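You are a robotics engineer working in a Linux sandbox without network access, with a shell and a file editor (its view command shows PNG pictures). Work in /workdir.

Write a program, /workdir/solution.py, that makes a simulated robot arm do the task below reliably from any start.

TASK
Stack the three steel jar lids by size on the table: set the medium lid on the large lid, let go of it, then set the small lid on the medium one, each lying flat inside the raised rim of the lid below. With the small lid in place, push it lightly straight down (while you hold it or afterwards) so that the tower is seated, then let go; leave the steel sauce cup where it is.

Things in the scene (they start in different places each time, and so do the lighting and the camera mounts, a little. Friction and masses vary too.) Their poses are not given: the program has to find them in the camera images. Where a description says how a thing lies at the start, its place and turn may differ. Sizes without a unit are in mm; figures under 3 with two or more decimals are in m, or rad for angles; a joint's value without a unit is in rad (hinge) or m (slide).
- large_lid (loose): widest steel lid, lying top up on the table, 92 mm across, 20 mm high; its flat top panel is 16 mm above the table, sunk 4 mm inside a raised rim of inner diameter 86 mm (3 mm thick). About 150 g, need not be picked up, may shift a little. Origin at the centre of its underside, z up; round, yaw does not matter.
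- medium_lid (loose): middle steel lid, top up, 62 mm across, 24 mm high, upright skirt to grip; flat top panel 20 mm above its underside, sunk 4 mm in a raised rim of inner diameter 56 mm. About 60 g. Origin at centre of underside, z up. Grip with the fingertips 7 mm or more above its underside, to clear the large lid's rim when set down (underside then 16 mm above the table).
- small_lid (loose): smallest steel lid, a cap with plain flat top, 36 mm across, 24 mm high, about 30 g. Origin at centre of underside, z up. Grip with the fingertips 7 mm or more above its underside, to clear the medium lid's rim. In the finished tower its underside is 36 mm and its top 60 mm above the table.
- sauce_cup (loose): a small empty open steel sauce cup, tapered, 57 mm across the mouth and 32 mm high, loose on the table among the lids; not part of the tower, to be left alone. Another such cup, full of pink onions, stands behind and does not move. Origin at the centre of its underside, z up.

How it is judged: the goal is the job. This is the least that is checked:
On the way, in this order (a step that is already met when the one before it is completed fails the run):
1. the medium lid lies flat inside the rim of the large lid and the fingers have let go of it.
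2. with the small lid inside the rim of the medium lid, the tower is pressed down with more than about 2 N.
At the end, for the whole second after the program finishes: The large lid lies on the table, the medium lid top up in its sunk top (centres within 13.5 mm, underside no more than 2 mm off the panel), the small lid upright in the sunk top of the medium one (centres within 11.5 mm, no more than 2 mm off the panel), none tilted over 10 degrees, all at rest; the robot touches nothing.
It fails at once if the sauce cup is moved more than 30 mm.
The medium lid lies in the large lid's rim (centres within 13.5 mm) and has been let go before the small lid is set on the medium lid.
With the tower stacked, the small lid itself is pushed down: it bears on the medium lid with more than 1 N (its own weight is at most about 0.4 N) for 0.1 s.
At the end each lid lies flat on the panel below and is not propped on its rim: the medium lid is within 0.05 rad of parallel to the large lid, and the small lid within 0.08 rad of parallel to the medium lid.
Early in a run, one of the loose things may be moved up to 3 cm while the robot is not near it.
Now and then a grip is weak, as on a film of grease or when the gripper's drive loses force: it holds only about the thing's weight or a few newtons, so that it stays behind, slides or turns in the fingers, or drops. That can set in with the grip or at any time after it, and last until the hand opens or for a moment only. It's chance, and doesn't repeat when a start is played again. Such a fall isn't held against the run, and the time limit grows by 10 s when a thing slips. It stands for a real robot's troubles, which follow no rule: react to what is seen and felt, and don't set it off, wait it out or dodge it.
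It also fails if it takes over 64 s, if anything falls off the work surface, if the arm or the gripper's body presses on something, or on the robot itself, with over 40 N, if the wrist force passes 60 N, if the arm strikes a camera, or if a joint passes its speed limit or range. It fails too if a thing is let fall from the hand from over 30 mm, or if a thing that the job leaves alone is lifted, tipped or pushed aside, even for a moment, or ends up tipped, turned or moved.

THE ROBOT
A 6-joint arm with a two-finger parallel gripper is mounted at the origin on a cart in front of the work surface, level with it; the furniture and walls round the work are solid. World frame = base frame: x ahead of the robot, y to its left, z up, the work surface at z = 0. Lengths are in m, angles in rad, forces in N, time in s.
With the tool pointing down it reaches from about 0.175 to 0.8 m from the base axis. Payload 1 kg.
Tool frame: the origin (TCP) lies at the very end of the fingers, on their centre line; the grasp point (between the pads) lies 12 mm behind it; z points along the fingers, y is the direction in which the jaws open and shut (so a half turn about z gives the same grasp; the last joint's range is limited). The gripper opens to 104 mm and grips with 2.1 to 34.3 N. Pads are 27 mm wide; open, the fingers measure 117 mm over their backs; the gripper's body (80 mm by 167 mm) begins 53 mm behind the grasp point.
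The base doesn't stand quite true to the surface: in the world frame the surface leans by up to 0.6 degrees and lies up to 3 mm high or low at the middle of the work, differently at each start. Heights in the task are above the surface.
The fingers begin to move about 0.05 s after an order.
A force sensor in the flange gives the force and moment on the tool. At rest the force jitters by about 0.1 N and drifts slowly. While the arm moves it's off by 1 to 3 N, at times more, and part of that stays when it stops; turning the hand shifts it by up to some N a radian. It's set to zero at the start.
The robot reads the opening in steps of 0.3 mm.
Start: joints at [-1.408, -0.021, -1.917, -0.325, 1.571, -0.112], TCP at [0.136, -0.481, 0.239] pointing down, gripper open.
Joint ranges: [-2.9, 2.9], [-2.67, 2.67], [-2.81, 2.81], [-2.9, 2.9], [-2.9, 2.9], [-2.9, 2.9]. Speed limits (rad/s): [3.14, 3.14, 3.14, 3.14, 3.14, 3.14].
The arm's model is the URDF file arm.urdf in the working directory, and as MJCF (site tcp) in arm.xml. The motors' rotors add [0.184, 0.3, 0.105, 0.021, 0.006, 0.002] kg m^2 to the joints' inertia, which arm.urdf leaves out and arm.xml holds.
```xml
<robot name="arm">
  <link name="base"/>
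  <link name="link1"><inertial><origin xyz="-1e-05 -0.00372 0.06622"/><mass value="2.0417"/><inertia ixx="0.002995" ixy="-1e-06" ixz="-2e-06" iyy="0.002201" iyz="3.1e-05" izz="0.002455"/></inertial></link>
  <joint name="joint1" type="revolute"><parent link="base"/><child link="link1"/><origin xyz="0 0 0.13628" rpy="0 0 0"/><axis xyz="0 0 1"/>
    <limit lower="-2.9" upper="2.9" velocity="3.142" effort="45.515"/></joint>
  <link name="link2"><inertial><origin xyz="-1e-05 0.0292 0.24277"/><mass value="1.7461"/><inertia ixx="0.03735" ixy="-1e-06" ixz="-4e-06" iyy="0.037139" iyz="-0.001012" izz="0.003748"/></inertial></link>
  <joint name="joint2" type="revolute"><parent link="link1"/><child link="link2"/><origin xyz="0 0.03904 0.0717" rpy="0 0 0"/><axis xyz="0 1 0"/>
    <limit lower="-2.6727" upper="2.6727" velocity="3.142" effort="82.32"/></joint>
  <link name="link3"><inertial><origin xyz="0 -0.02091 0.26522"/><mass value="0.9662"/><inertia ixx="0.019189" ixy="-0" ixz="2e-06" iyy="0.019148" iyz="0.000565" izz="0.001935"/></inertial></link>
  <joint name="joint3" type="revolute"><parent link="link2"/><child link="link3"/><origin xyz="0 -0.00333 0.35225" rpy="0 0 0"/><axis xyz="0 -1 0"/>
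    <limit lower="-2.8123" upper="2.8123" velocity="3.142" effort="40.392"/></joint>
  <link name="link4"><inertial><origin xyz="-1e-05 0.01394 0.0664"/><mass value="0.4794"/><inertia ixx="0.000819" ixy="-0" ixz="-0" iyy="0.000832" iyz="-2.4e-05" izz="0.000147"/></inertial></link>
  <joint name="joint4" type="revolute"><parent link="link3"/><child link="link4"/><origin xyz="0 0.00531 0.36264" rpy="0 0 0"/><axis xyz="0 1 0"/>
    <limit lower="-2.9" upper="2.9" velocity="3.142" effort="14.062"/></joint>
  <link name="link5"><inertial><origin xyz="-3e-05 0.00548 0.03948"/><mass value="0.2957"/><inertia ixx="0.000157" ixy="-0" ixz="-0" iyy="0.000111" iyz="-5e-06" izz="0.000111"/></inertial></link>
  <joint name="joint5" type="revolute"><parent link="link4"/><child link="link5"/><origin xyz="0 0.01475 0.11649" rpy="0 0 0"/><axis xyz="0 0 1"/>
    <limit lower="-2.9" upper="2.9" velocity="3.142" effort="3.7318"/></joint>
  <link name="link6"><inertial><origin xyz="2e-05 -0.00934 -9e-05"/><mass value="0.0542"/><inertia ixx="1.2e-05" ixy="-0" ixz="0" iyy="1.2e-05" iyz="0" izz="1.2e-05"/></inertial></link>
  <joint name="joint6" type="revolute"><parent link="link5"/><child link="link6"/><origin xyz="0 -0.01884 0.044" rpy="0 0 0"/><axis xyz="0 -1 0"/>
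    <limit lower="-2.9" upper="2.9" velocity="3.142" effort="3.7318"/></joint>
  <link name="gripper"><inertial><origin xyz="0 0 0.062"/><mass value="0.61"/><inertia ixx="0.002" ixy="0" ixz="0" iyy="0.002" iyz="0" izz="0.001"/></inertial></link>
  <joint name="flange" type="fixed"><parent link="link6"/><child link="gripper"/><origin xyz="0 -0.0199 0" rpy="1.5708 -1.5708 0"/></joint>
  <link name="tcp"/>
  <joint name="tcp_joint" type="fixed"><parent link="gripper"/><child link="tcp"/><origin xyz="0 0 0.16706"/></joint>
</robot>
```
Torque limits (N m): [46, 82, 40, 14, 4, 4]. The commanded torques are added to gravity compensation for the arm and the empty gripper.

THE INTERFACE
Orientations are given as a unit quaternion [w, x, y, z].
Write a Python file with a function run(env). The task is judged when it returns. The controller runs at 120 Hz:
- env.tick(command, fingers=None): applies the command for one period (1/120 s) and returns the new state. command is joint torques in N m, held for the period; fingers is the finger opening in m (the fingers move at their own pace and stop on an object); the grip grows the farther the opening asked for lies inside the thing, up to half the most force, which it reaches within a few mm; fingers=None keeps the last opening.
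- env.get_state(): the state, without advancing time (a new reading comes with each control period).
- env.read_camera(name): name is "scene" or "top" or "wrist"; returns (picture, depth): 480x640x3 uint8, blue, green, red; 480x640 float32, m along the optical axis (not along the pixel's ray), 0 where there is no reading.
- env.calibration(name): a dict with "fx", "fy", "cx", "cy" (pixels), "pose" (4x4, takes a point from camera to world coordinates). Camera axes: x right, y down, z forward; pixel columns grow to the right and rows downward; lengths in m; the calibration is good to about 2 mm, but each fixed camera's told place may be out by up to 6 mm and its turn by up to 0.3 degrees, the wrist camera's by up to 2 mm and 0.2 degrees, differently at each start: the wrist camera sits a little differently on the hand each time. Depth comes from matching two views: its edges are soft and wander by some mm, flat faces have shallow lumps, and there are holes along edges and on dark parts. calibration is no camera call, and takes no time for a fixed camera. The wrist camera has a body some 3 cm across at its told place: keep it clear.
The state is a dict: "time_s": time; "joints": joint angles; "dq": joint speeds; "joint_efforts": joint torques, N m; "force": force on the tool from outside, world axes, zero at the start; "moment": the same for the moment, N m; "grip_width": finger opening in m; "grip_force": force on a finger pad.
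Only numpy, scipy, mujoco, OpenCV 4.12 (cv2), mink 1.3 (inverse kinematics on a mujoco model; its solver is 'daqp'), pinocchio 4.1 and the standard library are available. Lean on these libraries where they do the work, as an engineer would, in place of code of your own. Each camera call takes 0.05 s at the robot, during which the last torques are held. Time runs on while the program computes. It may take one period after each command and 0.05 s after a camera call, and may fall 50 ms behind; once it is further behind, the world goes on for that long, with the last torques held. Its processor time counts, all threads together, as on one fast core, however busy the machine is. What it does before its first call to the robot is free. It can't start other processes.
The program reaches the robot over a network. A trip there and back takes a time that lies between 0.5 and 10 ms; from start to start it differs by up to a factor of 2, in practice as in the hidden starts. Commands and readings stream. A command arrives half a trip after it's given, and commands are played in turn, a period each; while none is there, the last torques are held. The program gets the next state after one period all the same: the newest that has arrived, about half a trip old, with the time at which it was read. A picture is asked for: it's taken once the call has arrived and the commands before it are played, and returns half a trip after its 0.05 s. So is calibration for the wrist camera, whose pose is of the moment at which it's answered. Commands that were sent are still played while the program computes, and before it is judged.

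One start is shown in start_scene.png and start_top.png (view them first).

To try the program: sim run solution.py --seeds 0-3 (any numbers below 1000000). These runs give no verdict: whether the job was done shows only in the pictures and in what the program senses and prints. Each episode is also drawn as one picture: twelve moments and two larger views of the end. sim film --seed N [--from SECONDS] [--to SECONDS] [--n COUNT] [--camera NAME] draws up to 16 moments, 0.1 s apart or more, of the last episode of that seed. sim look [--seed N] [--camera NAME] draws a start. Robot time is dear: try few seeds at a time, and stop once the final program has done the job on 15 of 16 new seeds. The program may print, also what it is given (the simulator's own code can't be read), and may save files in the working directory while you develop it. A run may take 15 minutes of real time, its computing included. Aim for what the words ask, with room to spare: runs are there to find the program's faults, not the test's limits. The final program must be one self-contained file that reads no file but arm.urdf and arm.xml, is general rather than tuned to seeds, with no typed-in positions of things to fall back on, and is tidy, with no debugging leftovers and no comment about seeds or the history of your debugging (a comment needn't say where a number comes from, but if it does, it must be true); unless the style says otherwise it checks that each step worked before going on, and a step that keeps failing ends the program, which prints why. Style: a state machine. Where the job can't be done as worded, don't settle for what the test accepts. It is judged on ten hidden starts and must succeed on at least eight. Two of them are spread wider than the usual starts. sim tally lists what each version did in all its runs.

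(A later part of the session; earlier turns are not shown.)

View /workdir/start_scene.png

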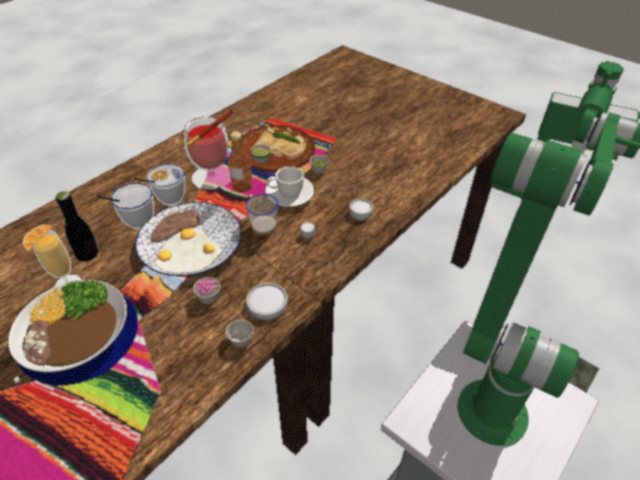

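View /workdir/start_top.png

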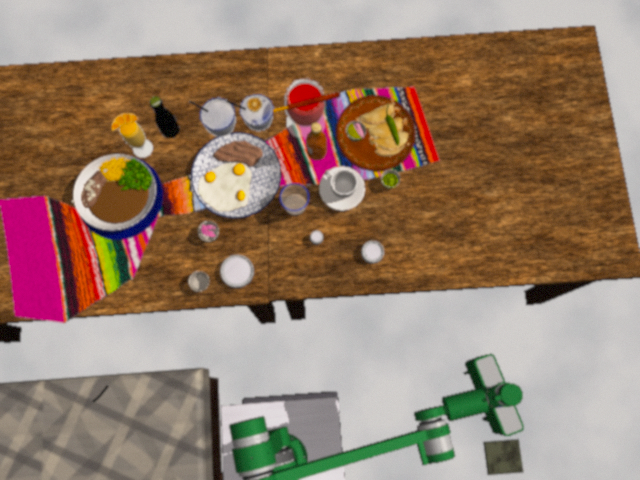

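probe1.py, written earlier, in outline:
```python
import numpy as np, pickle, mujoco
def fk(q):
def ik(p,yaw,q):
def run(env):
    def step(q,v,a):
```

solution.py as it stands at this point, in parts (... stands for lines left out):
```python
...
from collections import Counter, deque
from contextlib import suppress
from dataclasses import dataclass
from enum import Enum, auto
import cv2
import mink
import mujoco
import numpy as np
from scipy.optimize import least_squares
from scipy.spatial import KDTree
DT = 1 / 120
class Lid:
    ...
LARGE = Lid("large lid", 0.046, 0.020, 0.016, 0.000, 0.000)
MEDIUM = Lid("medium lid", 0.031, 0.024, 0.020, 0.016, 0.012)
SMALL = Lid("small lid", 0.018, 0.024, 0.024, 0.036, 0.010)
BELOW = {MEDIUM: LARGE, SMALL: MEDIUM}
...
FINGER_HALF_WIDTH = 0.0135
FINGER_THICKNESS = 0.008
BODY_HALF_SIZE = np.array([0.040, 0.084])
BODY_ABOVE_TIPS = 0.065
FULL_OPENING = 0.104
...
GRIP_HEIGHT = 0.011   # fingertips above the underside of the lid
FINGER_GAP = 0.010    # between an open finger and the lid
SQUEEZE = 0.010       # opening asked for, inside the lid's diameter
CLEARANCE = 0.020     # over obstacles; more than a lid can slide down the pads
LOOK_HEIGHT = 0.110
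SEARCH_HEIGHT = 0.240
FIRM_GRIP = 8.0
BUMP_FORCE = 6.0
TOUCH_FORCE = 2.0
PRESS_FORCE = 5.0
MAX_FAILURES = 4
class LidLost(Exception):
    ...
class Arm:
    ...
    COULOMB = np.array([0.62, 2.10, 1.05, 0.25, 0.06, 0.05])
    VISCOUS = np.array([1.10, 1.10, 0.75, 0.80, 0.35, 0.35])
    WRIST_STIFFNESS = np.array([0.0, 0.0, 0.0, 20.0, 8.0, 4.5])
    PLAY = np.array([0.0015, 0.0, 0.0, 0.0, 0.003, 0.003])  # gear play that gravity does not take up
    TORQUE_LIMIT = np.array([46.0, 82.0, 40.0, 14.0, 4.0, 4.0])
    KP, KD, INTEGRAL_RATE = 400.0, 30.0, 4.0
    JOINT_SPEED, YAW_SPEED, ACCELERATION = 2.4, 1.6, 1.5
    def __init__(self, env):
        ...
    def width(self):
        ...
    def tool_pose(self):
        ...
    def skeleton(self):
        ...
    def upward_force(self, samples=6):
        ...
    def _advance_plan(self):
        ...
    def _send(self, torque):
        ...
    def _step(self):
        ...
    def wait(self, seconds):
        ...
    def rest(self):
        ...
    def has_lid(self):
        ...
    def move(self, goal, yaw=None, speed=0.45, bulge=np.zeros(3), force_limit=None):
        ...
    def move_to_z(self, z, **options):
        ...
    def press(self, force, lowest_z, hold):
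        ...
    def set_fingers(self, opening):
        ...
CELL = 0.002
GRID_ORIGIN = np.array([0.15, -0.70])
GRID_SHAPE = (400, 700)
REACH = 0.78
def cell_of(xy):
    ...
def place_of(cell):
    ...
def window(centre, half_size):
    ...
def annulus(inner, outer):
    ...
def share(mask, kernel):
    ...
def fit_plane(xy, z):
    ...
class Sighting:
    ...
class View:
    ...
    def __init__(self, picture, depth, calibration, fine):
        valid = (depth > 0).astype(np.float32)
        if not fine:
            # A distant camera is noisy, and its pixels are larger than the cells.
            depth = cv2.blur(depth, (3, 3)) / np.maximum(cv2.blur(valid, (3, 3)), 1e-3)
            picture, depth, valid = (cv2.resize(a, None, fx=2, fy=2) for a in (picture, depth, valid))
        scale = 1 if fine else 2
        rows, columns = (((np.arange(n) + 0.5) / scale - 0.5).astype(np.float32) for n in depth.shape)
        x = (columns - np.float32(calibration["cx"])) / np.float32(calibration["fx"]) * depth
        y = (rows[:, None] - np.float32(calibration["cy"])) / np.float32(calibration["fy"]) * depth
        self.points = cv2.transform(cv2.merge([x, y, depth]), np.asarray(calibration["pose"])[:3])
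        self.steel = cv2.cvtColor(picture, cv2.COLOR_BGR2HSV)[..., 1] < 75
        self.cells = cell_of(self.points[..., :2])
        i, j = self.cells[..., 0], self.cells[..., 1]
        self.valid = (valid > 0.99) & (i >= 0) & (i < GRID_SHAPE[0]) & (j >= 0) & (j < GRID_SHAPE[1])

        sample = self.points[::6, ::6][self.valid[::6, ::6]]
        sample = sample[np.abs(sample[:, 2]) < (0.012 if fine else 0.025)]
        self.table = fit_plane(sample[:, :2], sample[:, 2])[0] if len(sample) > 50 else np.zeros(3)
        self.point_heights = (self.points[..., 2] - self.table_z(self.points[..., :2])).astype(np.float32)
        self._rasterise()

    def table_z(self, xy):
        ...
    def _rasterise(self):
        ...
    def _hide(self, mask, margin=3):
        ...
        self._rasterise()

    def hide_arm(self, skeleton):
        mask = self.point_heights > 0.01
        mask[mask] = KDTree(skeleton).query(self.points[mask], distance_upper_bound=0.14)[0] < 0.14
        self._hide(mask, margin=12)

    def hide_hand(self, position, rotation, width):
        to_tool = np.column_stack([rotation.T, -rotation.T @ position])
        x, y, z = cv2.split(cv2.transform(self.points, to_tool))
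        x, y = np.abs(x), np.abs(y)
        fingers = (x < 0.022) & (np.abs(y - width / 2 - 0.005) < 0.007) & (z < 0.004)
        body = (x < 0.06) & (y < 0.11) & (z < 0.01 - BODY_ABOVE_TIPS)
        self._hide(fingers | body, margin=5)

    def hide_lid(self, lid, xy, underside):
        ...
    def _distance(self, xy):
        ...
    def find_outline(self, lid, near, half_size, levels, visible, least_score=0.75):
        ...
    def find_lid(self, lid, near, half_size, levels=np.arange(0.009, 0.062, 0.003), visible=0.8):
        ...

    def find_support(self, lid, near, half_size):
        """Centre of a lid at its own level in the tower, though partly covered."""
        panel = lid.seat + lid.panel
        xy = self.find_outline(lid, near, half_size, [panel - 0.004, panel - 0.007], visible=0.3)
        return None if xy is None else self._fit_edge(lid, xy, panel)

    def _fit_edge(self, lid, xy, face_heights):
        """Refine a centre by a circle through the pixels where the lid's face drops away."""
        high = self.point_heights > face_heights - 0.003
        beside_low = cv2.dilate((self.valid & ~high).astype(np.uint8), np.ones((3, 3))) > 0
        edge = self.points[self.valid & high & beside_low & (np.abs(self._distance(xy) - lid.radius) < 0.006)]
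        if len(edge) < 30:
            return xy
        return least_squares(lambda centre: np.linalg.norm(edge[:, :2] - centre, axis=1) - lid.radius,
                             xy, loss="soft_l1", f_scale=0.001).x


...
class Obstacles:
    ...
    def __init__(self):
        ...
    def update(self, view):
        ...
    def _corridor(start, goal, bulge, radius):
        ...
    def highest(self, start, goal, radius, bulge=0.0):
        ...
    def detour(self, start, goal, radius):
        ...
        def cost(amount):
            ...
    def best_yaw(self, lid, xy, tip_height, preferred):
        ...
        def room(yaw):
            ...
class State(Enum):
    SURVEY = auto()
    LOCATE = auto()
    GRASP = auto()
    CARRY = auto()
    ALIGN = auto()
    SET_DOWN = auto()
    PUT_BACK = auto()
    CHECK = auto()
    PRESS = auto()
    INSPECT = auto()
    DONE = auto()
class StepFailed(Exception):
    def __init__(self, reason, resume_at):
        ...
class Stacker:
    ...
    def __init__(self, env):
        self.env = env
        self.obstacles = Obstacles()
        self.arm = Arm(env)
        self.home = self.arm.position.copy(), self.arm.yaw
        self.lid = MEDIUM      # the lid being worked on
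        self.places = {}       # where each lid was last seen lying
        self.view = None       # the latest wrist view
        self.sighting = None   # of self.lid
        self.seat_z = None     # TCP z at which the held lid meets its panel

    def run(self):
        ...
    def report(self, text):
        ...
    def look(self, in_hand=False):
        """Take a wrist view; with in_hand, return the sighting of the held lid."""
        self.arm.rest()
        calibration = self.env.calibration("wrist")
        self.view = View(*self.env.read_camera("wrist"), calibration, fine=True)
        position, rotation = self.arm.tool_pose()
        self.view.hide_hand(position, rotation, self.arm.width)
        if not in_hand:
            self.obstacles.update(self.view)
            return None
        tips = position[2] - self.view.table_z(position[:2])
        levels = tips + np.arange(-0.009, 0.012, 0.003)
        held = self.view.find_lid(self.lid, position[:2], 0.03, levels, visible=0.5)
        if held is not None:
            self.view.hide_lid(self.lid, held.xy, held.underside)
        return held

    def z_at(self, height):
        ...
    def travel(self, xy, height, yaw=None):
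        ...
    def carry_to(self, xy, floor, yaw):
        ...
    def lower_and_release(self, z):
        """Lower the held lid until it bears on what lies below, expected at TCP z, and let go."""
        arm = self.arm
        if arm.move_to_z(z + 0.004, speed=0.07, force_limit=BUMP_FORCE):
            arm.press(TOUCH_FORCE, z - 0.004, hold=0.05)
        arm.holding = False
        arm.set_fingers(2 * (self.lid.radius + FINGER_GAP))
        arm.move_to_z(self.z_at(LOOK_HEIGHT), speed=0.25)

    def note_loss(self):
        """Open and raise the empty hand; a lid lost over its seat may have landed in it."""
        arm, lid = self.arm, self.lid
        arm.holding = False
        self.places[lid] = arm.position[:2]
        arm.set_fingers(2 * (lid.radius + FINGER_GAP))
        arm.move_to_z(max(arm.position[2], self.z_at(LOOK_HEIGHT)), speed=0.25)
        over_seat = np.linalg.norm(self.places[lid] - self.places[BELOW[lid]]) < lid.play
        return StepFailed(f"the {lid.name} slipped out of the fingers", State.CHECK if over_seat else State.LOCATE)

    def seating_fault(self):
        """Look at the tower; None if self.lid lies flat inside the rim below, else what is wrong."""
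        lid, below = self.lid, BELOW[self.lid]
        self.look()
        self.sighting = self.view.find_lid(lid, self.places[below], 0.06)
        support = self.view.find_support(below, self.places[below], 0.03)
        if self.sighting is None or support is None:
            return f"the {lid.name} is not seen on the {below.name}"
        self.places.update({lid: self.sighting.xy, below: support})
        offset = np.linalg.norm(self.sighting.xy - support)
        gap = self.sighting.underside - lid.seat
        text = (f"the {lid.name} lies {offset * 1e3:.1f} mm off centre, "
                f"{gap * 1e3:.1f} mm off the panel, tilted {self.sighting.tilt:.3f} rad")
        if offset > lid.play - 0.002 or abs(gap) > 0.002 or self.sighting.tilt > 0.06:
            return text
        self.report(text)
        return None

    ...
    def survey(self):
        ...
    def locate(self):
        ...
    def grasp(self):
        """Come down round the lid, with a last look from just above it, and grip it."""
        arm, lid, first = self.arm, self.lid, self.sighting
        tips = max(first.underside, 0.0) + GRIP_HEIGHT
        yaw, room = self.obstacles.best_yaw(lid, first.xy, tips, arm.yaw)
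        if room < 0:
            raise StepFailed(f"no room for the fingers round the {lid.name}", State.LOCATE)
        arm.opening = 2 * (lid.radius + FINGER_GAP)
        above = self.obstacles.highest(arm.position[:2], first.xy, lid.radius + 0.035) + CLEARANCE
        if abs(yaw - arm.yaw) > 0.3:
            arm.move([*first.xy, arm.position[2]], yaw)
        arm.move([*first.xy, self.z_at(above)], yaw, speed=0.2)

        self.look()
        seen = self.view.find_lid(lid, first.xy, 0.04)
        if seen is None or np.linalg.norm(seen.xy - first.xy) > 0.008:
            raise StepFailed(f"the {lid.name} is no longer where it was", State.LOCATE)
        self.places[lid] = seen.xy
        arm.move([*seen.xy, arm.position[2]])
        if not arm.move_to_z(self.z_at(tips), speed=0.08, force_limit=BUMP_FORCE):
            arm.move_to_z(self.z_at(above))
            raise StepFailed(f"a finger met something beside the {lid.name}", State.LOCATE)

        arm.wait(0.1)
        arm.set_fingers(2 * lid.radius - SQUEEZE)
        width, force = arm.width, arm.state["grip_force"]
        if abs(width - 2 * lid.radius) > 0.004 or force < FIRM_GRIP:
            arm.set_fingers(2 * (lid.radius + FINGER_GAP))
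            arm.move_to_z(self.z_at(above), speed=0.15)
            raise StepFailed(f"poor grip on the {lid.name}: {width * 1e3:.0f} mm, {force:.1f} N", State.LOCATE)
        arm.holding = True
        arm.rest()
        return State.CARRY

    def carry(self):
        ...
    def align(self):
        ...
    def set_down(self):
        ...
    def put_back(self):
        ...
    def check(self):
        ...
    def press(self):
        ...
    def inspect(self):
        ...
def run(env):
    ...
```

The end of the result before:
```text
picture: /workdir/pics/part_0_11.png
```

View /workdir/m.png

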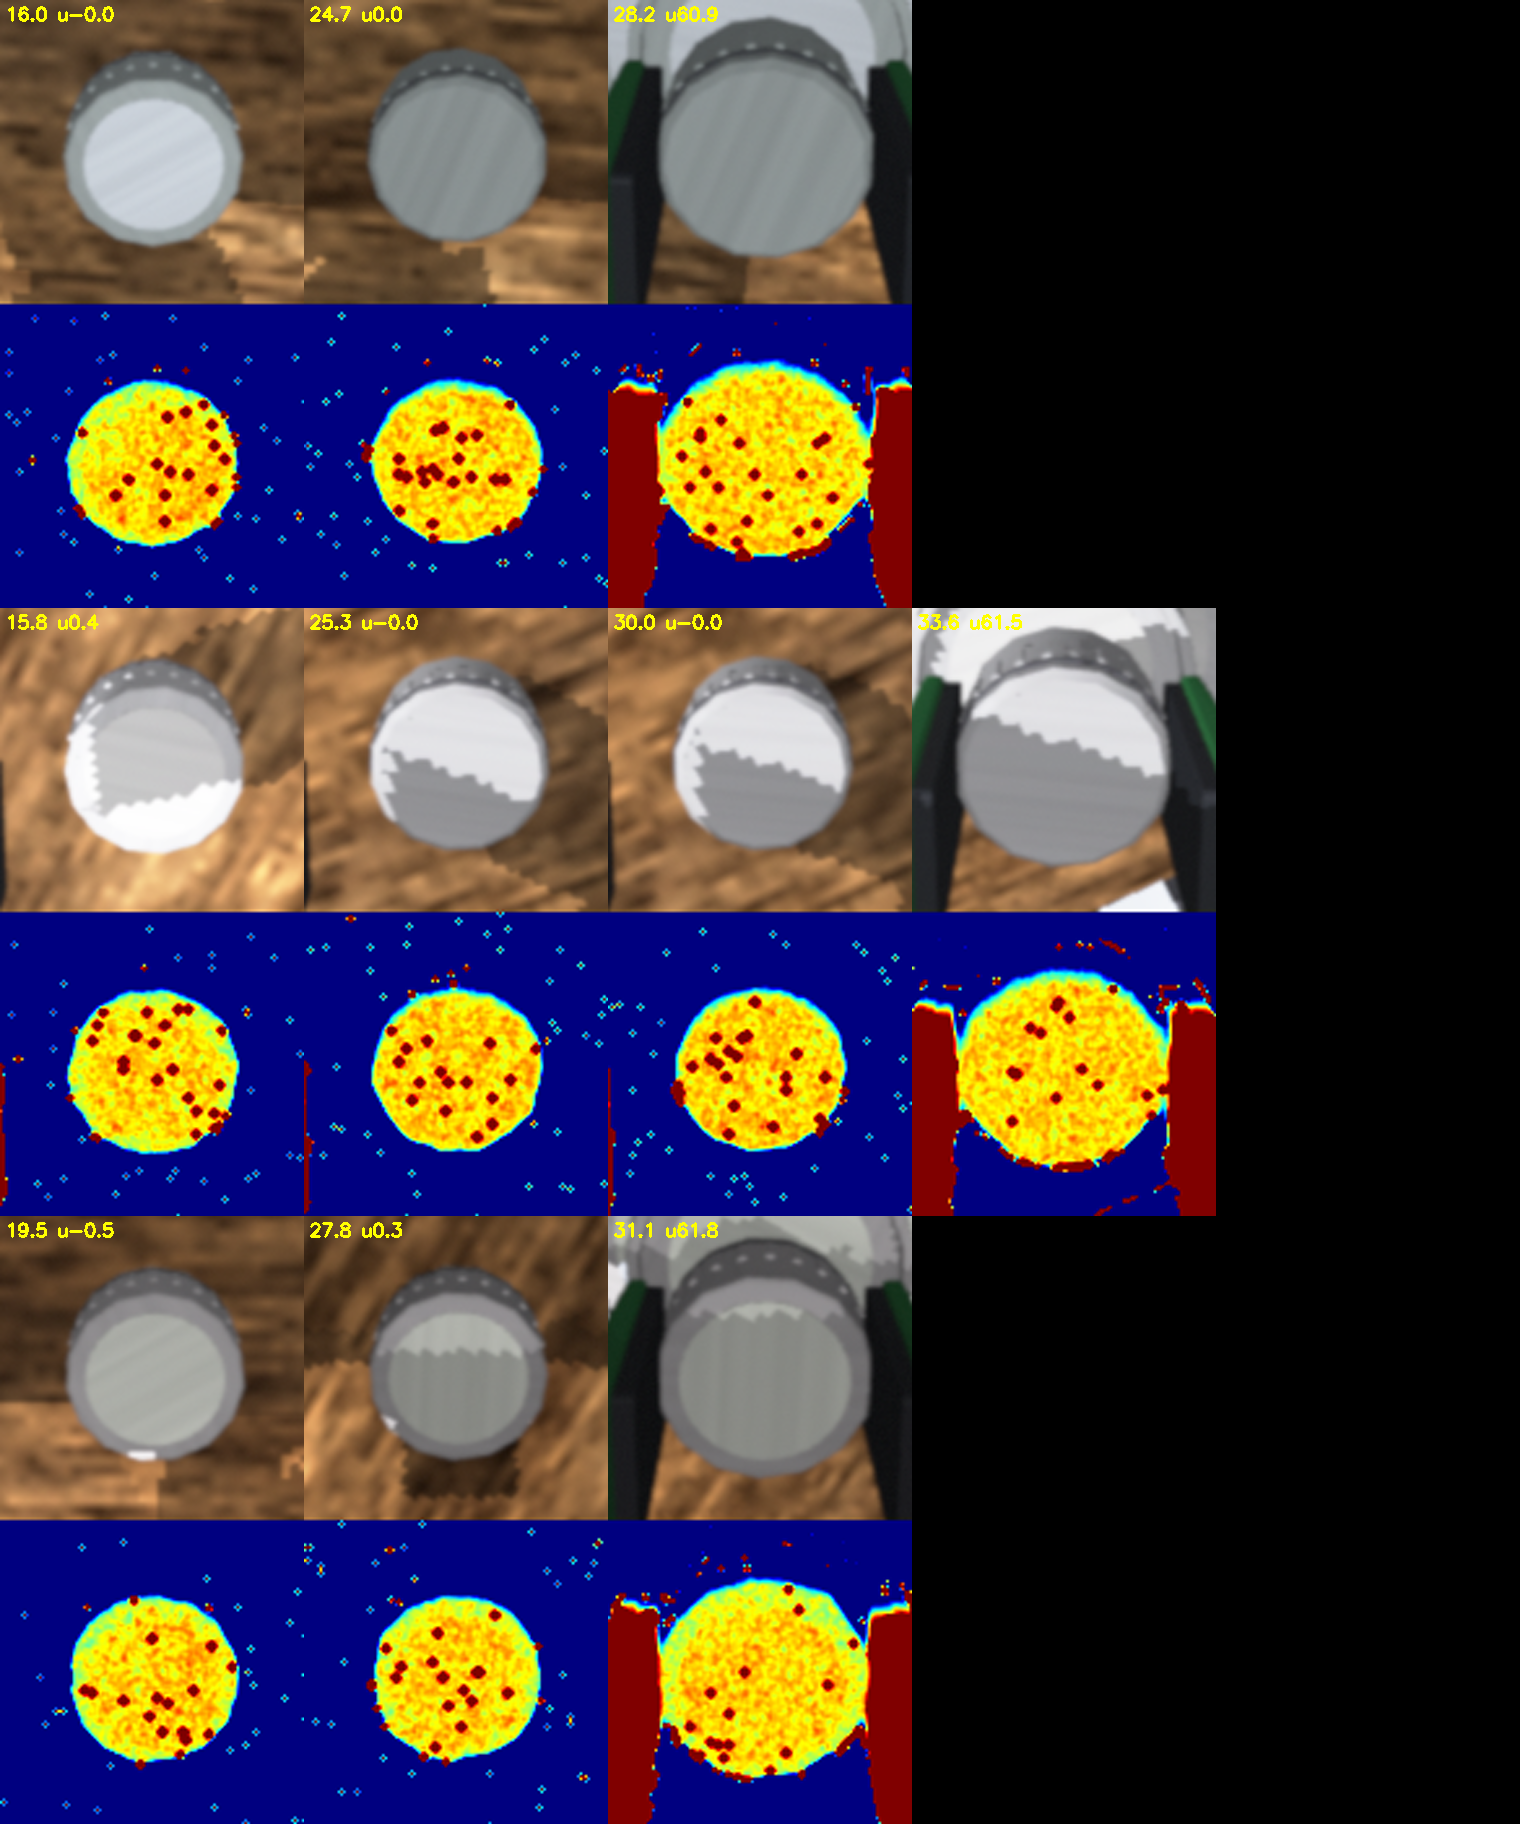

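```bash
cd /workdir; cat > off6.py <<'E'
import pickle,sys,numpy as np,solution as S,cv2
from probe1 import fk
for n in range(11):
  L,shots=pickle.load(open('data/r%s.pkl'%n,'rb'));out=[]
  for k,s in enumerate(shots):
    if s[0]!='img' or s[1]!='wrist' or 'small' not in s[5] or s[4]:continue
    st=s[3];c=shots[k-1][2];v=S.View(*s[2],c,fine=True);x,Q,J=fk(st['joints']);v.hide_hand(x,Q,st['grip_width'])
    h=v.find_lid(S.SMALL,x[:2],.03)
    if h is None:continue
    g=cv2.cvtColor(s[2][0],cv2.COLOR_BGR2GRAY).astype('f4')
    a=np.linspace(0,2*np.pi,48,endpoint=False);r=np.arange(.011,.0171,.0005)
    xy=h.xy+r[:,None,None]*np.stack([np.cos(a),np.sin(a)],-1)
    P=np.dstack([xy,v.table_z(xy)+h.underside+.024]);p=(P-c['pose'][:3,3])@c['pose'][:3,:3]
    G=cv2.remap(g,(p[...,0]/p[...,2]*c['fx']+c['cx']).astype('f4'),(p[...,1]/p[...,2]*c['fy']+c['cy']).astype('f4'),cv2.INTER_LINEAR)
    i,o=G[2],G[10];ok=o<245
    out.append('%.0f:z%.0f %.3f n%d'%(st['time_s'],x[2]*1e3,np.median((i/o)[ok]) if ok.any() else 0,ok.sum()))
    if n in(6,9) and x[2]<.07:print('     ',np.median(G/G[0],axis=1).round(2))
  print(n,out)
E
python off6.py
```

```text
0 ['18:z110 1.133 n48', '19:z58 1.148 n48', '25:z110 1.073 n48', '30:z130 1.112 n48']
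1 ['25:z110 1.102 n48', '26:z48 1.144 n48', '34:z109 1.157 n48', '38:z130 1.159 n48']
2 ['13:z110 1.169 n48', '14:z45 1.160 n48', '21:z109 1.161 n48', '26:z129 1.159 n48']
3 ['13:z110 1.098 n48', '13:z49 1.307 n48', '21:z111 1.301 n48', '25:z131 1.304 n48']
4 ['14:z110 1.274 n48', '15:z44 1.281 n48', '24:z110 1.283 n48', '28:z131 1.282 n48']
5 ['16:z110 1.072 n48', '17:z52 1.189 n48', '23:z114 1.099 n48', '28:z135 1.088 n48']
      [1.   1.   1.   1.   0.99 0.96 0.9  0.85 0.83 0.82 0.82 0.8  0.77]
      [1.   1.   1.01 1.   1.   0.97 0.91 0.85 0.83 0.83 0.82 0.8  0.77]
6 ['19:z110 1.222 n41', '19:z47 1.220 n48', '26:z110 1.223 n41', '28:z47 1.226 n48', '34:z110 1.219 n48', '38:z130 1.228 n48']
7 ['14:z159 1.095 n48', '15:z206 1.290 n48', '24:z111 1.294 n48', '28:z132 1.297 n48']
8 ['18:z110 1.154 n48', '19:z47 1.170 n48', '23:z110 1.152 n48', '24:z110 1.125 n48', '25:z82 1.093 n48', '33:z109 1.174 n48', '38:z130 1.175 n48']
      [1.   1.   1.   1.   0.99 0.96 0.88 0.81 0.79 0.78 0.77 0.77 0.72]
      [1.   1.   1.   1.   1.   1.   1.01 1.01 1.01 0.99 0.96 0.9  0.84]
9 ['15:z110 1.288 n45', '16:z47 1.288 n48', '24:z110 1.062 n48', '25:z48 1.042 n48', '31:z111 1.052 n48', '36:z132 1.053 n48']
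10 ['15:z110 1.068 n48', '16:z45 1.092 n21', '24:z110 1.044 n48', '25:z43 1.022 n48', '29:z110 1.054 n48', '30:z43 1.012 n48', '37:z106 1.021 n48', '41:z126 1.029 n48']
```

```bash
cd /workdir; sed -i 's/i,o=G\[2\],G\[10\]/i,o=G[2],G[8]/; /if n in(6,9)/d' off6.py; python off6.py; cat > off7.py <<'E'
import pickle,sys,numpy as np,solution as S,cv2
from probe1 import fk
for n in range(2,11):
  L,shots=pickle.load(open('data/r%s.pkl'%n,'rb'));out=[]
  for k,s in enumerate(shots):
    if s[0]!='img' or s[1]!='wrist' or s[4]:continue
    st=s[3];c=shots[k-1][2];v=S.View(*s[2],c,fine=True);x,Q,J=fk(st['joints']);v.hide_hand(x,Q,st['grip_width'])
    bad=v.valid&(v.point_heights>.062)&(v.points[...,0]<.61)
    if bad.any():
        T=(v.points[bad]-x)@Q;print(n,'%.1f'%st['time_s'],bad.sum(),np.argwhere(bad)[:4].tolist(),(T[:3]*1e3).round().tolist(),st['grip_width'],v.points[bad][0].round(3))
E
python off7.py
```

```text
0 ['18:z110 1.110 n48', '19:z58 1.142 n48', '25:z110 1.081 n48', '30:z130 1.122 n48']
1 ['25:z110 1.091 n48', '26:z48 1.142 n48', '34:z109 1.141 n48', '38:z130 1.143 n48']
2 ['13:z110 1.142 n48', '14:z45 1.148 n48', '21:z109 1.156 n48', '26:z129 1.150 n48']
3 ['13:z110 1.162 n48', '13:z49 1.298 n48', '21:z111 1.283 n48', '25:z131 1.271 n48']
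4 ['14:z110 1.234 n48', '15:z44 1.261 n48', '24:z110 1.259 n48', '28:z131 1.249 n48']
5 ['16:z110 1.058 n48', '17:z52 1.159 n48', '23:z114 1.094 n48', '28:z135 1.077 n48']
6 ['19:z110 1.193 n47', '19:z47 1.207 n48', '26:z110 1.192 n43', '28:z47 1.210 n48', '34:z110 1.214 n48', '38:z130 1.206 n48']
7 ['14:z159 1.072 n48', '15:z206 1.238 n48', '24:z111 1.275 n48', '28:z132 1.276 n48']
8 ['18:z110 1.108 n48', '19:z47 1.153 n48', '23:z110 1.134 n48', '24:z110 1.095 n48', '25:z82 1.090 n48', '33:z109 1.160 n48', '38:z130 1.158 n48']
9 ['15:z110 1.257 n46', '16:z47 1.271 n48', '24:z110 1.006 n48', '25:z48 1.001 n48', '31:z111 1.002 n48', '36:z132 1.003 n48']
10 ['15:z110 1.058 n48', '16:z45 1.092 n22', '24:z110 1.002 n48', '25:z43 0.997 n48', '29:z110 1.002 n48', '30:z43 0.994 n48', '37:z106 1.002 n48', '41:z126 1.002 n48']
2 21.2 17 [[238, 323], [240, 320], [247, 323], [249, 320]] [[16.0, 3.0, 47.0], [15.0, 1.0, 47.0], [11.0, 3.0, 47.0]] 0.056056 [0.579 0.039 0.062]
2 25.6 13 [[239, 318], [240, 308], [244, 299], [246, 322]] [[10.0, 1.0, 67.0], [9.0, -6.0, 67.0], [7.0, -12.0, 67.0]] 0.10381800000000001 [0.575 0.043 0.062]
3 21.0 9 [[246, 323], [249, 304], [251, 303], [257, 321]] [[11.0, 3.0, 47.0], [9.0, -8.0, 47.0], [8.0, -8.0, 47.0]] 0.056056 [ 0.55  -0.055  0.064]
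3 25.1 15 [[234, 315], [238, 310], [243, 324], [244, 298]] [[13.0, -1.0, 68.0], [11.0, -4.0, 68.0], [7.0, 4.0, 68.0]] 0.10381800000000001 [ 0.553 -0.049  0.064]
4 23.9 7 [[236, 315], [246, 303], [257, 319], [262, 307]] [[17.0, -1.0, 47.0], [11.0, -8.0, 47.0], [5.0, 1.0, 47.0]] 0.056056 [0.552 0.088 0.063]
4 28.1 6 [[242, 316], [243, 320], [248, 310], [252, 324]] [[8.0, -1.0, 67.0], [8.0, 2.0, 67.0], [4.0, -4.0, 68.0]] 0.10381800000000001 [0.547 0.094 0.063]
5 23.5 10 [[246, 305], [253, 297], [254, 329], [259, 331]] [[11.0, -7.0, 47.0], [7.0, -12.0, 47.0], [6.0, 7.0, 47.0]] 0.056056 [0.499 0.105 0.067]
5 28.0 11 [[232, 322], [236, 311], [244, 316], [252, 309]] [[15.0, 3.0, 67.0], [12.0, -4.0, 68.0], [7.0, -1.0, 67.0]] 0.10381800000000001 [0.504 0.096 0.067]
6 34.0 10 [[244, 312], [245, 306], [251, 316], [260, 297]] [[12.0, -3.0, 47.0], [12.0, -7.0, 47.0], [8.0, -1.0, 47.0]] 0.056056 [0.549 0.099 0.063]
6 38.4 8 [[238, 323], [246, 321], [248, 310], [250, 334]] [[11.0, 4.0, 67.0], [5.0, 3.0, 67.0], [4.0, -4.0, 67.0]] 0.10381800000000001 [0.544 0.098 0.063]
7 2.6 28 [[307, 428], [313, 434], [313, 435], [313, 436]] [[-10.0, 54.0, 10.0], [-3.0, 49.0, -10.0], [-2.0, 50.0, -11.0]] 0.10381800000000001 [ 0.427 -0.229  0.1  ]
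7 4.8 4 [[301, 415], [301, 416], [301, 417], [303, 418]] [[6.0, 39.0, -17.0], [6.0, 39.0, -18.0], [7.0, 38.0, -20.0]] 0.082082 [ 0.5   -0.234  0.16 ]
7 12.2 48 [[293, 412], [294, 405], [294, 406], [294, 407]] [[8.0, 38.0, -14.0], [-2.0, 42.0, 9.0], [3.0, 39.0, -3.0]] 0.082082 [0.562 0.006 0.125]
7 13.7 14 [[313, 436], [314, 436], [314, 437], [315, 436]] [[-1.0, 49.0, -14.0], [-2.0, 49.0, -13.0], [-1.0, 49.0, -14.0]] 0.10381800000000001 [0.477 0.135 0.173]
7 23.9 92 [[261, 306], [262, 295], [268, 297], [272, 302]] [[2.0, -7.0, 47.0], [1.0, -13.0, 47.0], [-2.0, -12.0, 47.0]] 0.056056 [0.535 0.032 0.064]
7 28.2 10 [[241, 313], [260, 314], [264, 332], [268, 312]] [[9.0, -3.0, 67.0], [-4.0, -2.0, 67.0], [-7.0, 10.0, 67.0]] 0.10381800000000001 [0.538 0.027 0.064]
8 23.4 12 [[251, 316], [252, 298], [253, 301], [254, 294]] [[8.0, -1.0, 47.0], [8.0, -11.0, 47.0], [7.0, -10.0, 47.0]] 0.056056 [ 0.533 -0.085  0.062]
8 24.0 12 [[244, 325], [245, 329], [259, 322], [259, 329]] [[12.0, 4.0, 48.0], [12.0, 7.0, 48.0], [3.0, 3.0, 48.0]] 0.10381800000000001 [ 0.538 -0.081  0.062]
8 25.4 7 [[271, 306], [275, 332], [277, 324], [277, 330]] [[5.0, -6.0, 20.0], [3.0, 7.0, 20.0], [2.0, 3.0, 20.0]] 0.056056 [ 0.537 -0.064  0.062]
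8 33.2 14 [[244, 311], [249, 325], [252, 322], [253, 304]] [[12.0, -4.0, 47.0], [9.0, 4.0, 47.0], [8.0, 3.0, 47.0]] 0.056056 [ 0.532 -0.091  0.062]
8 37.6 7 [[242, 296], [247, 318], [251, 321], [258, 304]] [[8.0, -13.0, 67.0], [5.0, 1.0, 68.0], [2.0, 3.0, 67.0]] 0.10381800000000001 [ 0.542 -0.087  0.062]
9 31.1 2 [[247, 311], [260, 336]] [[11.0, -4.0, 47.0], [3.0, 11.0, 47.0]] 0.056056 [0.576 0.115 0.064]
9 35.6 1 [[246, 305]] [[5.0, -8.0, 67.0]] 0.10381800000000001 [0.571 0.119 0.064]
10 36.6 2 [[244, 323], [251, 337]] [[12.0, 3.0, 47.0], [8.0, 11.0, 47.0]] 0.056056 [0.509 0.054 0.059]
```

```bash
cd /workdir; python - <<'E'
s=open('solution.py').read()
def rep(a,b):
    global s
    assert s.count(a)==1,a
    s=s.replace(a,b)
rep('''    def hide_hand(self, position, rotation, width):
''','''    def hide_hand(self, position, rotation, width, empty):
''')
rep('''        fingers = (x < 0.022) & (np.abs(y - width / 2 - 0.005) < 0.007) & (z < 0.004)
''','''        inner = -1.0 if empty else width / 2 - 0.003
        fingers = (x < 0.022) & (y > inner) & (y < width / 2 + 0.014) & (z < 0.006)
''')
rep("rotation, self.arm.width)","rotation, self.arm.width, empty=not in_hand)")
rep('''        self.steel = cv2.cvtColor(picture, cv2.COLOR_BGR2HSV)[..., 1] < 75
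''','''        self.picture, self.calibration = picture, calibration
        self.steel = cv2.cvtColor(picture, cv2.COLOR_BGR2HSV)[..., 1] < 75
''')
rep('''    def _fit_edge(''','''    def shows_underside(self, lid, sighting):
        """Whether a level lid's face is plain; the top has a bright disc inside a darker border."""
        angles = np.linspace(0, 2 * np.pi, 48, endpoint=False)
        radii = lid.radius - np.array([0.006, 0.003])
        xy = sighting.xy + radii[:, None, None] * np.column_stack([np.cos(angles), np.sin(angles)])
        pose, c = np.asarray(self.calibration["pose"]), self.calibration
        rays = (np.dstack([xy, self.table_z(xy) + sighting.underside + lid.panel]) - pose[:3, 3]) @ pose[:3, :3]
        pixels = rays[..., :2] / rays[..., 2:] * [c["fx"], c["fy"]] + [c["cx"], c["cy"]]
        brightness = cv2.cvtColor(self.picture, cv2.COLOR_BGR2GRAY).astype(np.float32)
        disc, border = cv2.remap(brightness, pixels.astype(np.float32), None, cv2.INTER_LINEAR)
        usable = border < 240  # glare hides the border
        return sighting.tilt < 0.1 and usable.sum() >= 12 and np.median(disc[usable] / border[usable]) < 1.025

    def _fit_edge(''')
rep('''        self.view = None  ''','''        self.dropped = set()   # lids that may have turned over in a fall
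        self.view = None  ''')
rep('''        arm.holding = False
        self.places[lid] = arm.position[:2]
''','''        arm.holding = False
        self.dropped.add(lid)
        self.places[lid] = arm.position[:2]
''')
rep('''    def seating_fault(self):''','''    def overturned(self, sighting):
        """Whether the small lid, alike in shape on both sides, has landed top down."""
        return self.lid is SMALL and SMALL in self.dropped and self.view.shows_underside(SMALL, sighting)

    def seating_fault(self):''')
rep('''        offset = np.linalg.norm(self.sighting.xy - support)
''','''        if self.overturned(self.sighting):
            return f"the {lid.name} lies upside down"
        offset = np.linalg.norm(self.sighting.xy - support)
''')
rep('''        self.places[lid] = seen.xy
''','''        if self.overturned(seen):
            raise StepFailed(f"the {lid.name} lies upside down, and this program cannot turn it over", State.LOCATE)
        self.places[lid] = seen.xy
''')
open('solution.py','w').write(s)
E
sed -i "s/st\['grip_width'\])/st['grip_width'],not s[4])/" off4.py off6.py off7.py; sed -i 's/v.points\[...,0\]<.61)/v.points[...,0]<.61)\&(v.point_heights>.068)/' off7.py; python off7.py; sed -i "s/ok.sum()))$/ok.sum())+(' DOWN' if v.shows_underside(S.SMALL,h) else ''))/" off6.py; python off6.py; python off4.py 6 7 8; awk 'length>120' solution.py
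```

```text
0 ['18:z110 1.110 n48', '19:z58 1.142 n48', '25:z110 1.081 n48', '30:z130 1.122 n48']
1 ['25:z110 1.091 n48', '26:z48 1.142 n48', '34:z109 1.141 n48', '38:z130 1.143 n48']
2 ['13:z110 1.142 n48', '14:z45 1.148 n48', '21:z109 1.156 n48', '26:z129 1.150 n48']
3 ['13:z110 1.162 n48', '13:z49 1.298 n48', '21:z111 1.283 n48', '25:z131 1.271 n48']
4 ['14:z110 1.234 n48', '15:z44 1.261 n48', '24:z110 1.259 n48', '28:z131 1.249 n48']
5 ['16:z110 1.058 n48', '17:z52 1.159 n48', '23:z114 1.094 n48', '28:z135 1.077 n48']
6 ['19:z110 1.193 n47', '19:z47 1.207 n48', '26:z110 1.192 n43', '28:z47 1.210 n48', '34:z110 1.214 n48', '38:z130 1.206 n48']
7 ['14:z159 1.072 n48', '15:z206 1.238 n48', '24:z111 1.275 n48', '28:z132 1.276 n48']
8 ['18:z110 1.108 n48', '19:z47 1.153 n48', '23:z110 1.134 n48', '24:z110 1.095 n48', '25:z82 1.090 n48', '33:z109 1.160 n48', '38:z130 1.158 n48']
9 ['15:z110 1.257 n46', '16:z47 1.271 n48', '24:z110 1.006 n48 DOWN', '25:z48 1.001 n48 DOWN', '31:z111 1.002 n48 DOWN', '36:z132 1.003 n48 DOWN']
10 ['15:z110 1.058 n48', '16:z45 1.092 n22', '24:z110 1.002 n48 DOWN', '25:z43 0.997 n48 DOWN', '29:z110 1.002 n48 DOWN', '30:z43 0.994 n48 DOWN', '37:z106 1.002 n48 DOWN', '41:z126 1.002 n48 DOWN']
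6 ['0.94/0.61@[ 0.7  -0.08]', '0.97/0.70@[ 0.18 -0.47]', '0.98/0.51@[0.72 0.16]']
    ['1.00/0.04 h25', '0.99/0.07 h26', '0.92/0.72@[0.63 0.18] h34', '0.88/0.51 h25', 'H0.98 0.77', '0.99/0.64 h41', '1.00/0.45 h25', '1.00/0.49 h25', '1.00/0.42 h41', '0.97/0.42 h42', '1.00/0.60 h41', '1.00/0.43 h41', 'H0.95 1.00', '1.00/0.38 h62', '1.00/0.34 h62']
7 ['0.97/0.56@[ 0.17 -0.47]', '0.97/0.77@[ 0.18 -0.46]', '1.00/0.56@[0.69 0.13]']
    ['1.00/0.05 h25', '1.00/0.03 h25', '1.00/0.32 h41', '1.00/0.33 h26', '1.00/0.32 h26', '1.00/0.34 h62', '1.00/0.34 h62']
8 ['0.96/0.59@[ 0.72 -0.08]', '0.95/0.65@[ 0.19 -0.46]', '0.95/0.55@[0.74 0.18]']
    ['0.99/0.38 h25', '0.97/0.37 h26', '1.00/0.56 h42', '1.00/0.35 h41', '1.00/0.36 h41', 'H0.97 1.00', '1.00/0.55 h41', '1.00/0.49 h41', '1.00/0.40 h41', 'H0.00 0.96', '1.00/0.35 h62', '1.00/0.38 h62', '1.00/0.36 h62', 'H0.87 1.00', '1.00/0.31 h62', '1.00/0.32 h62']
```

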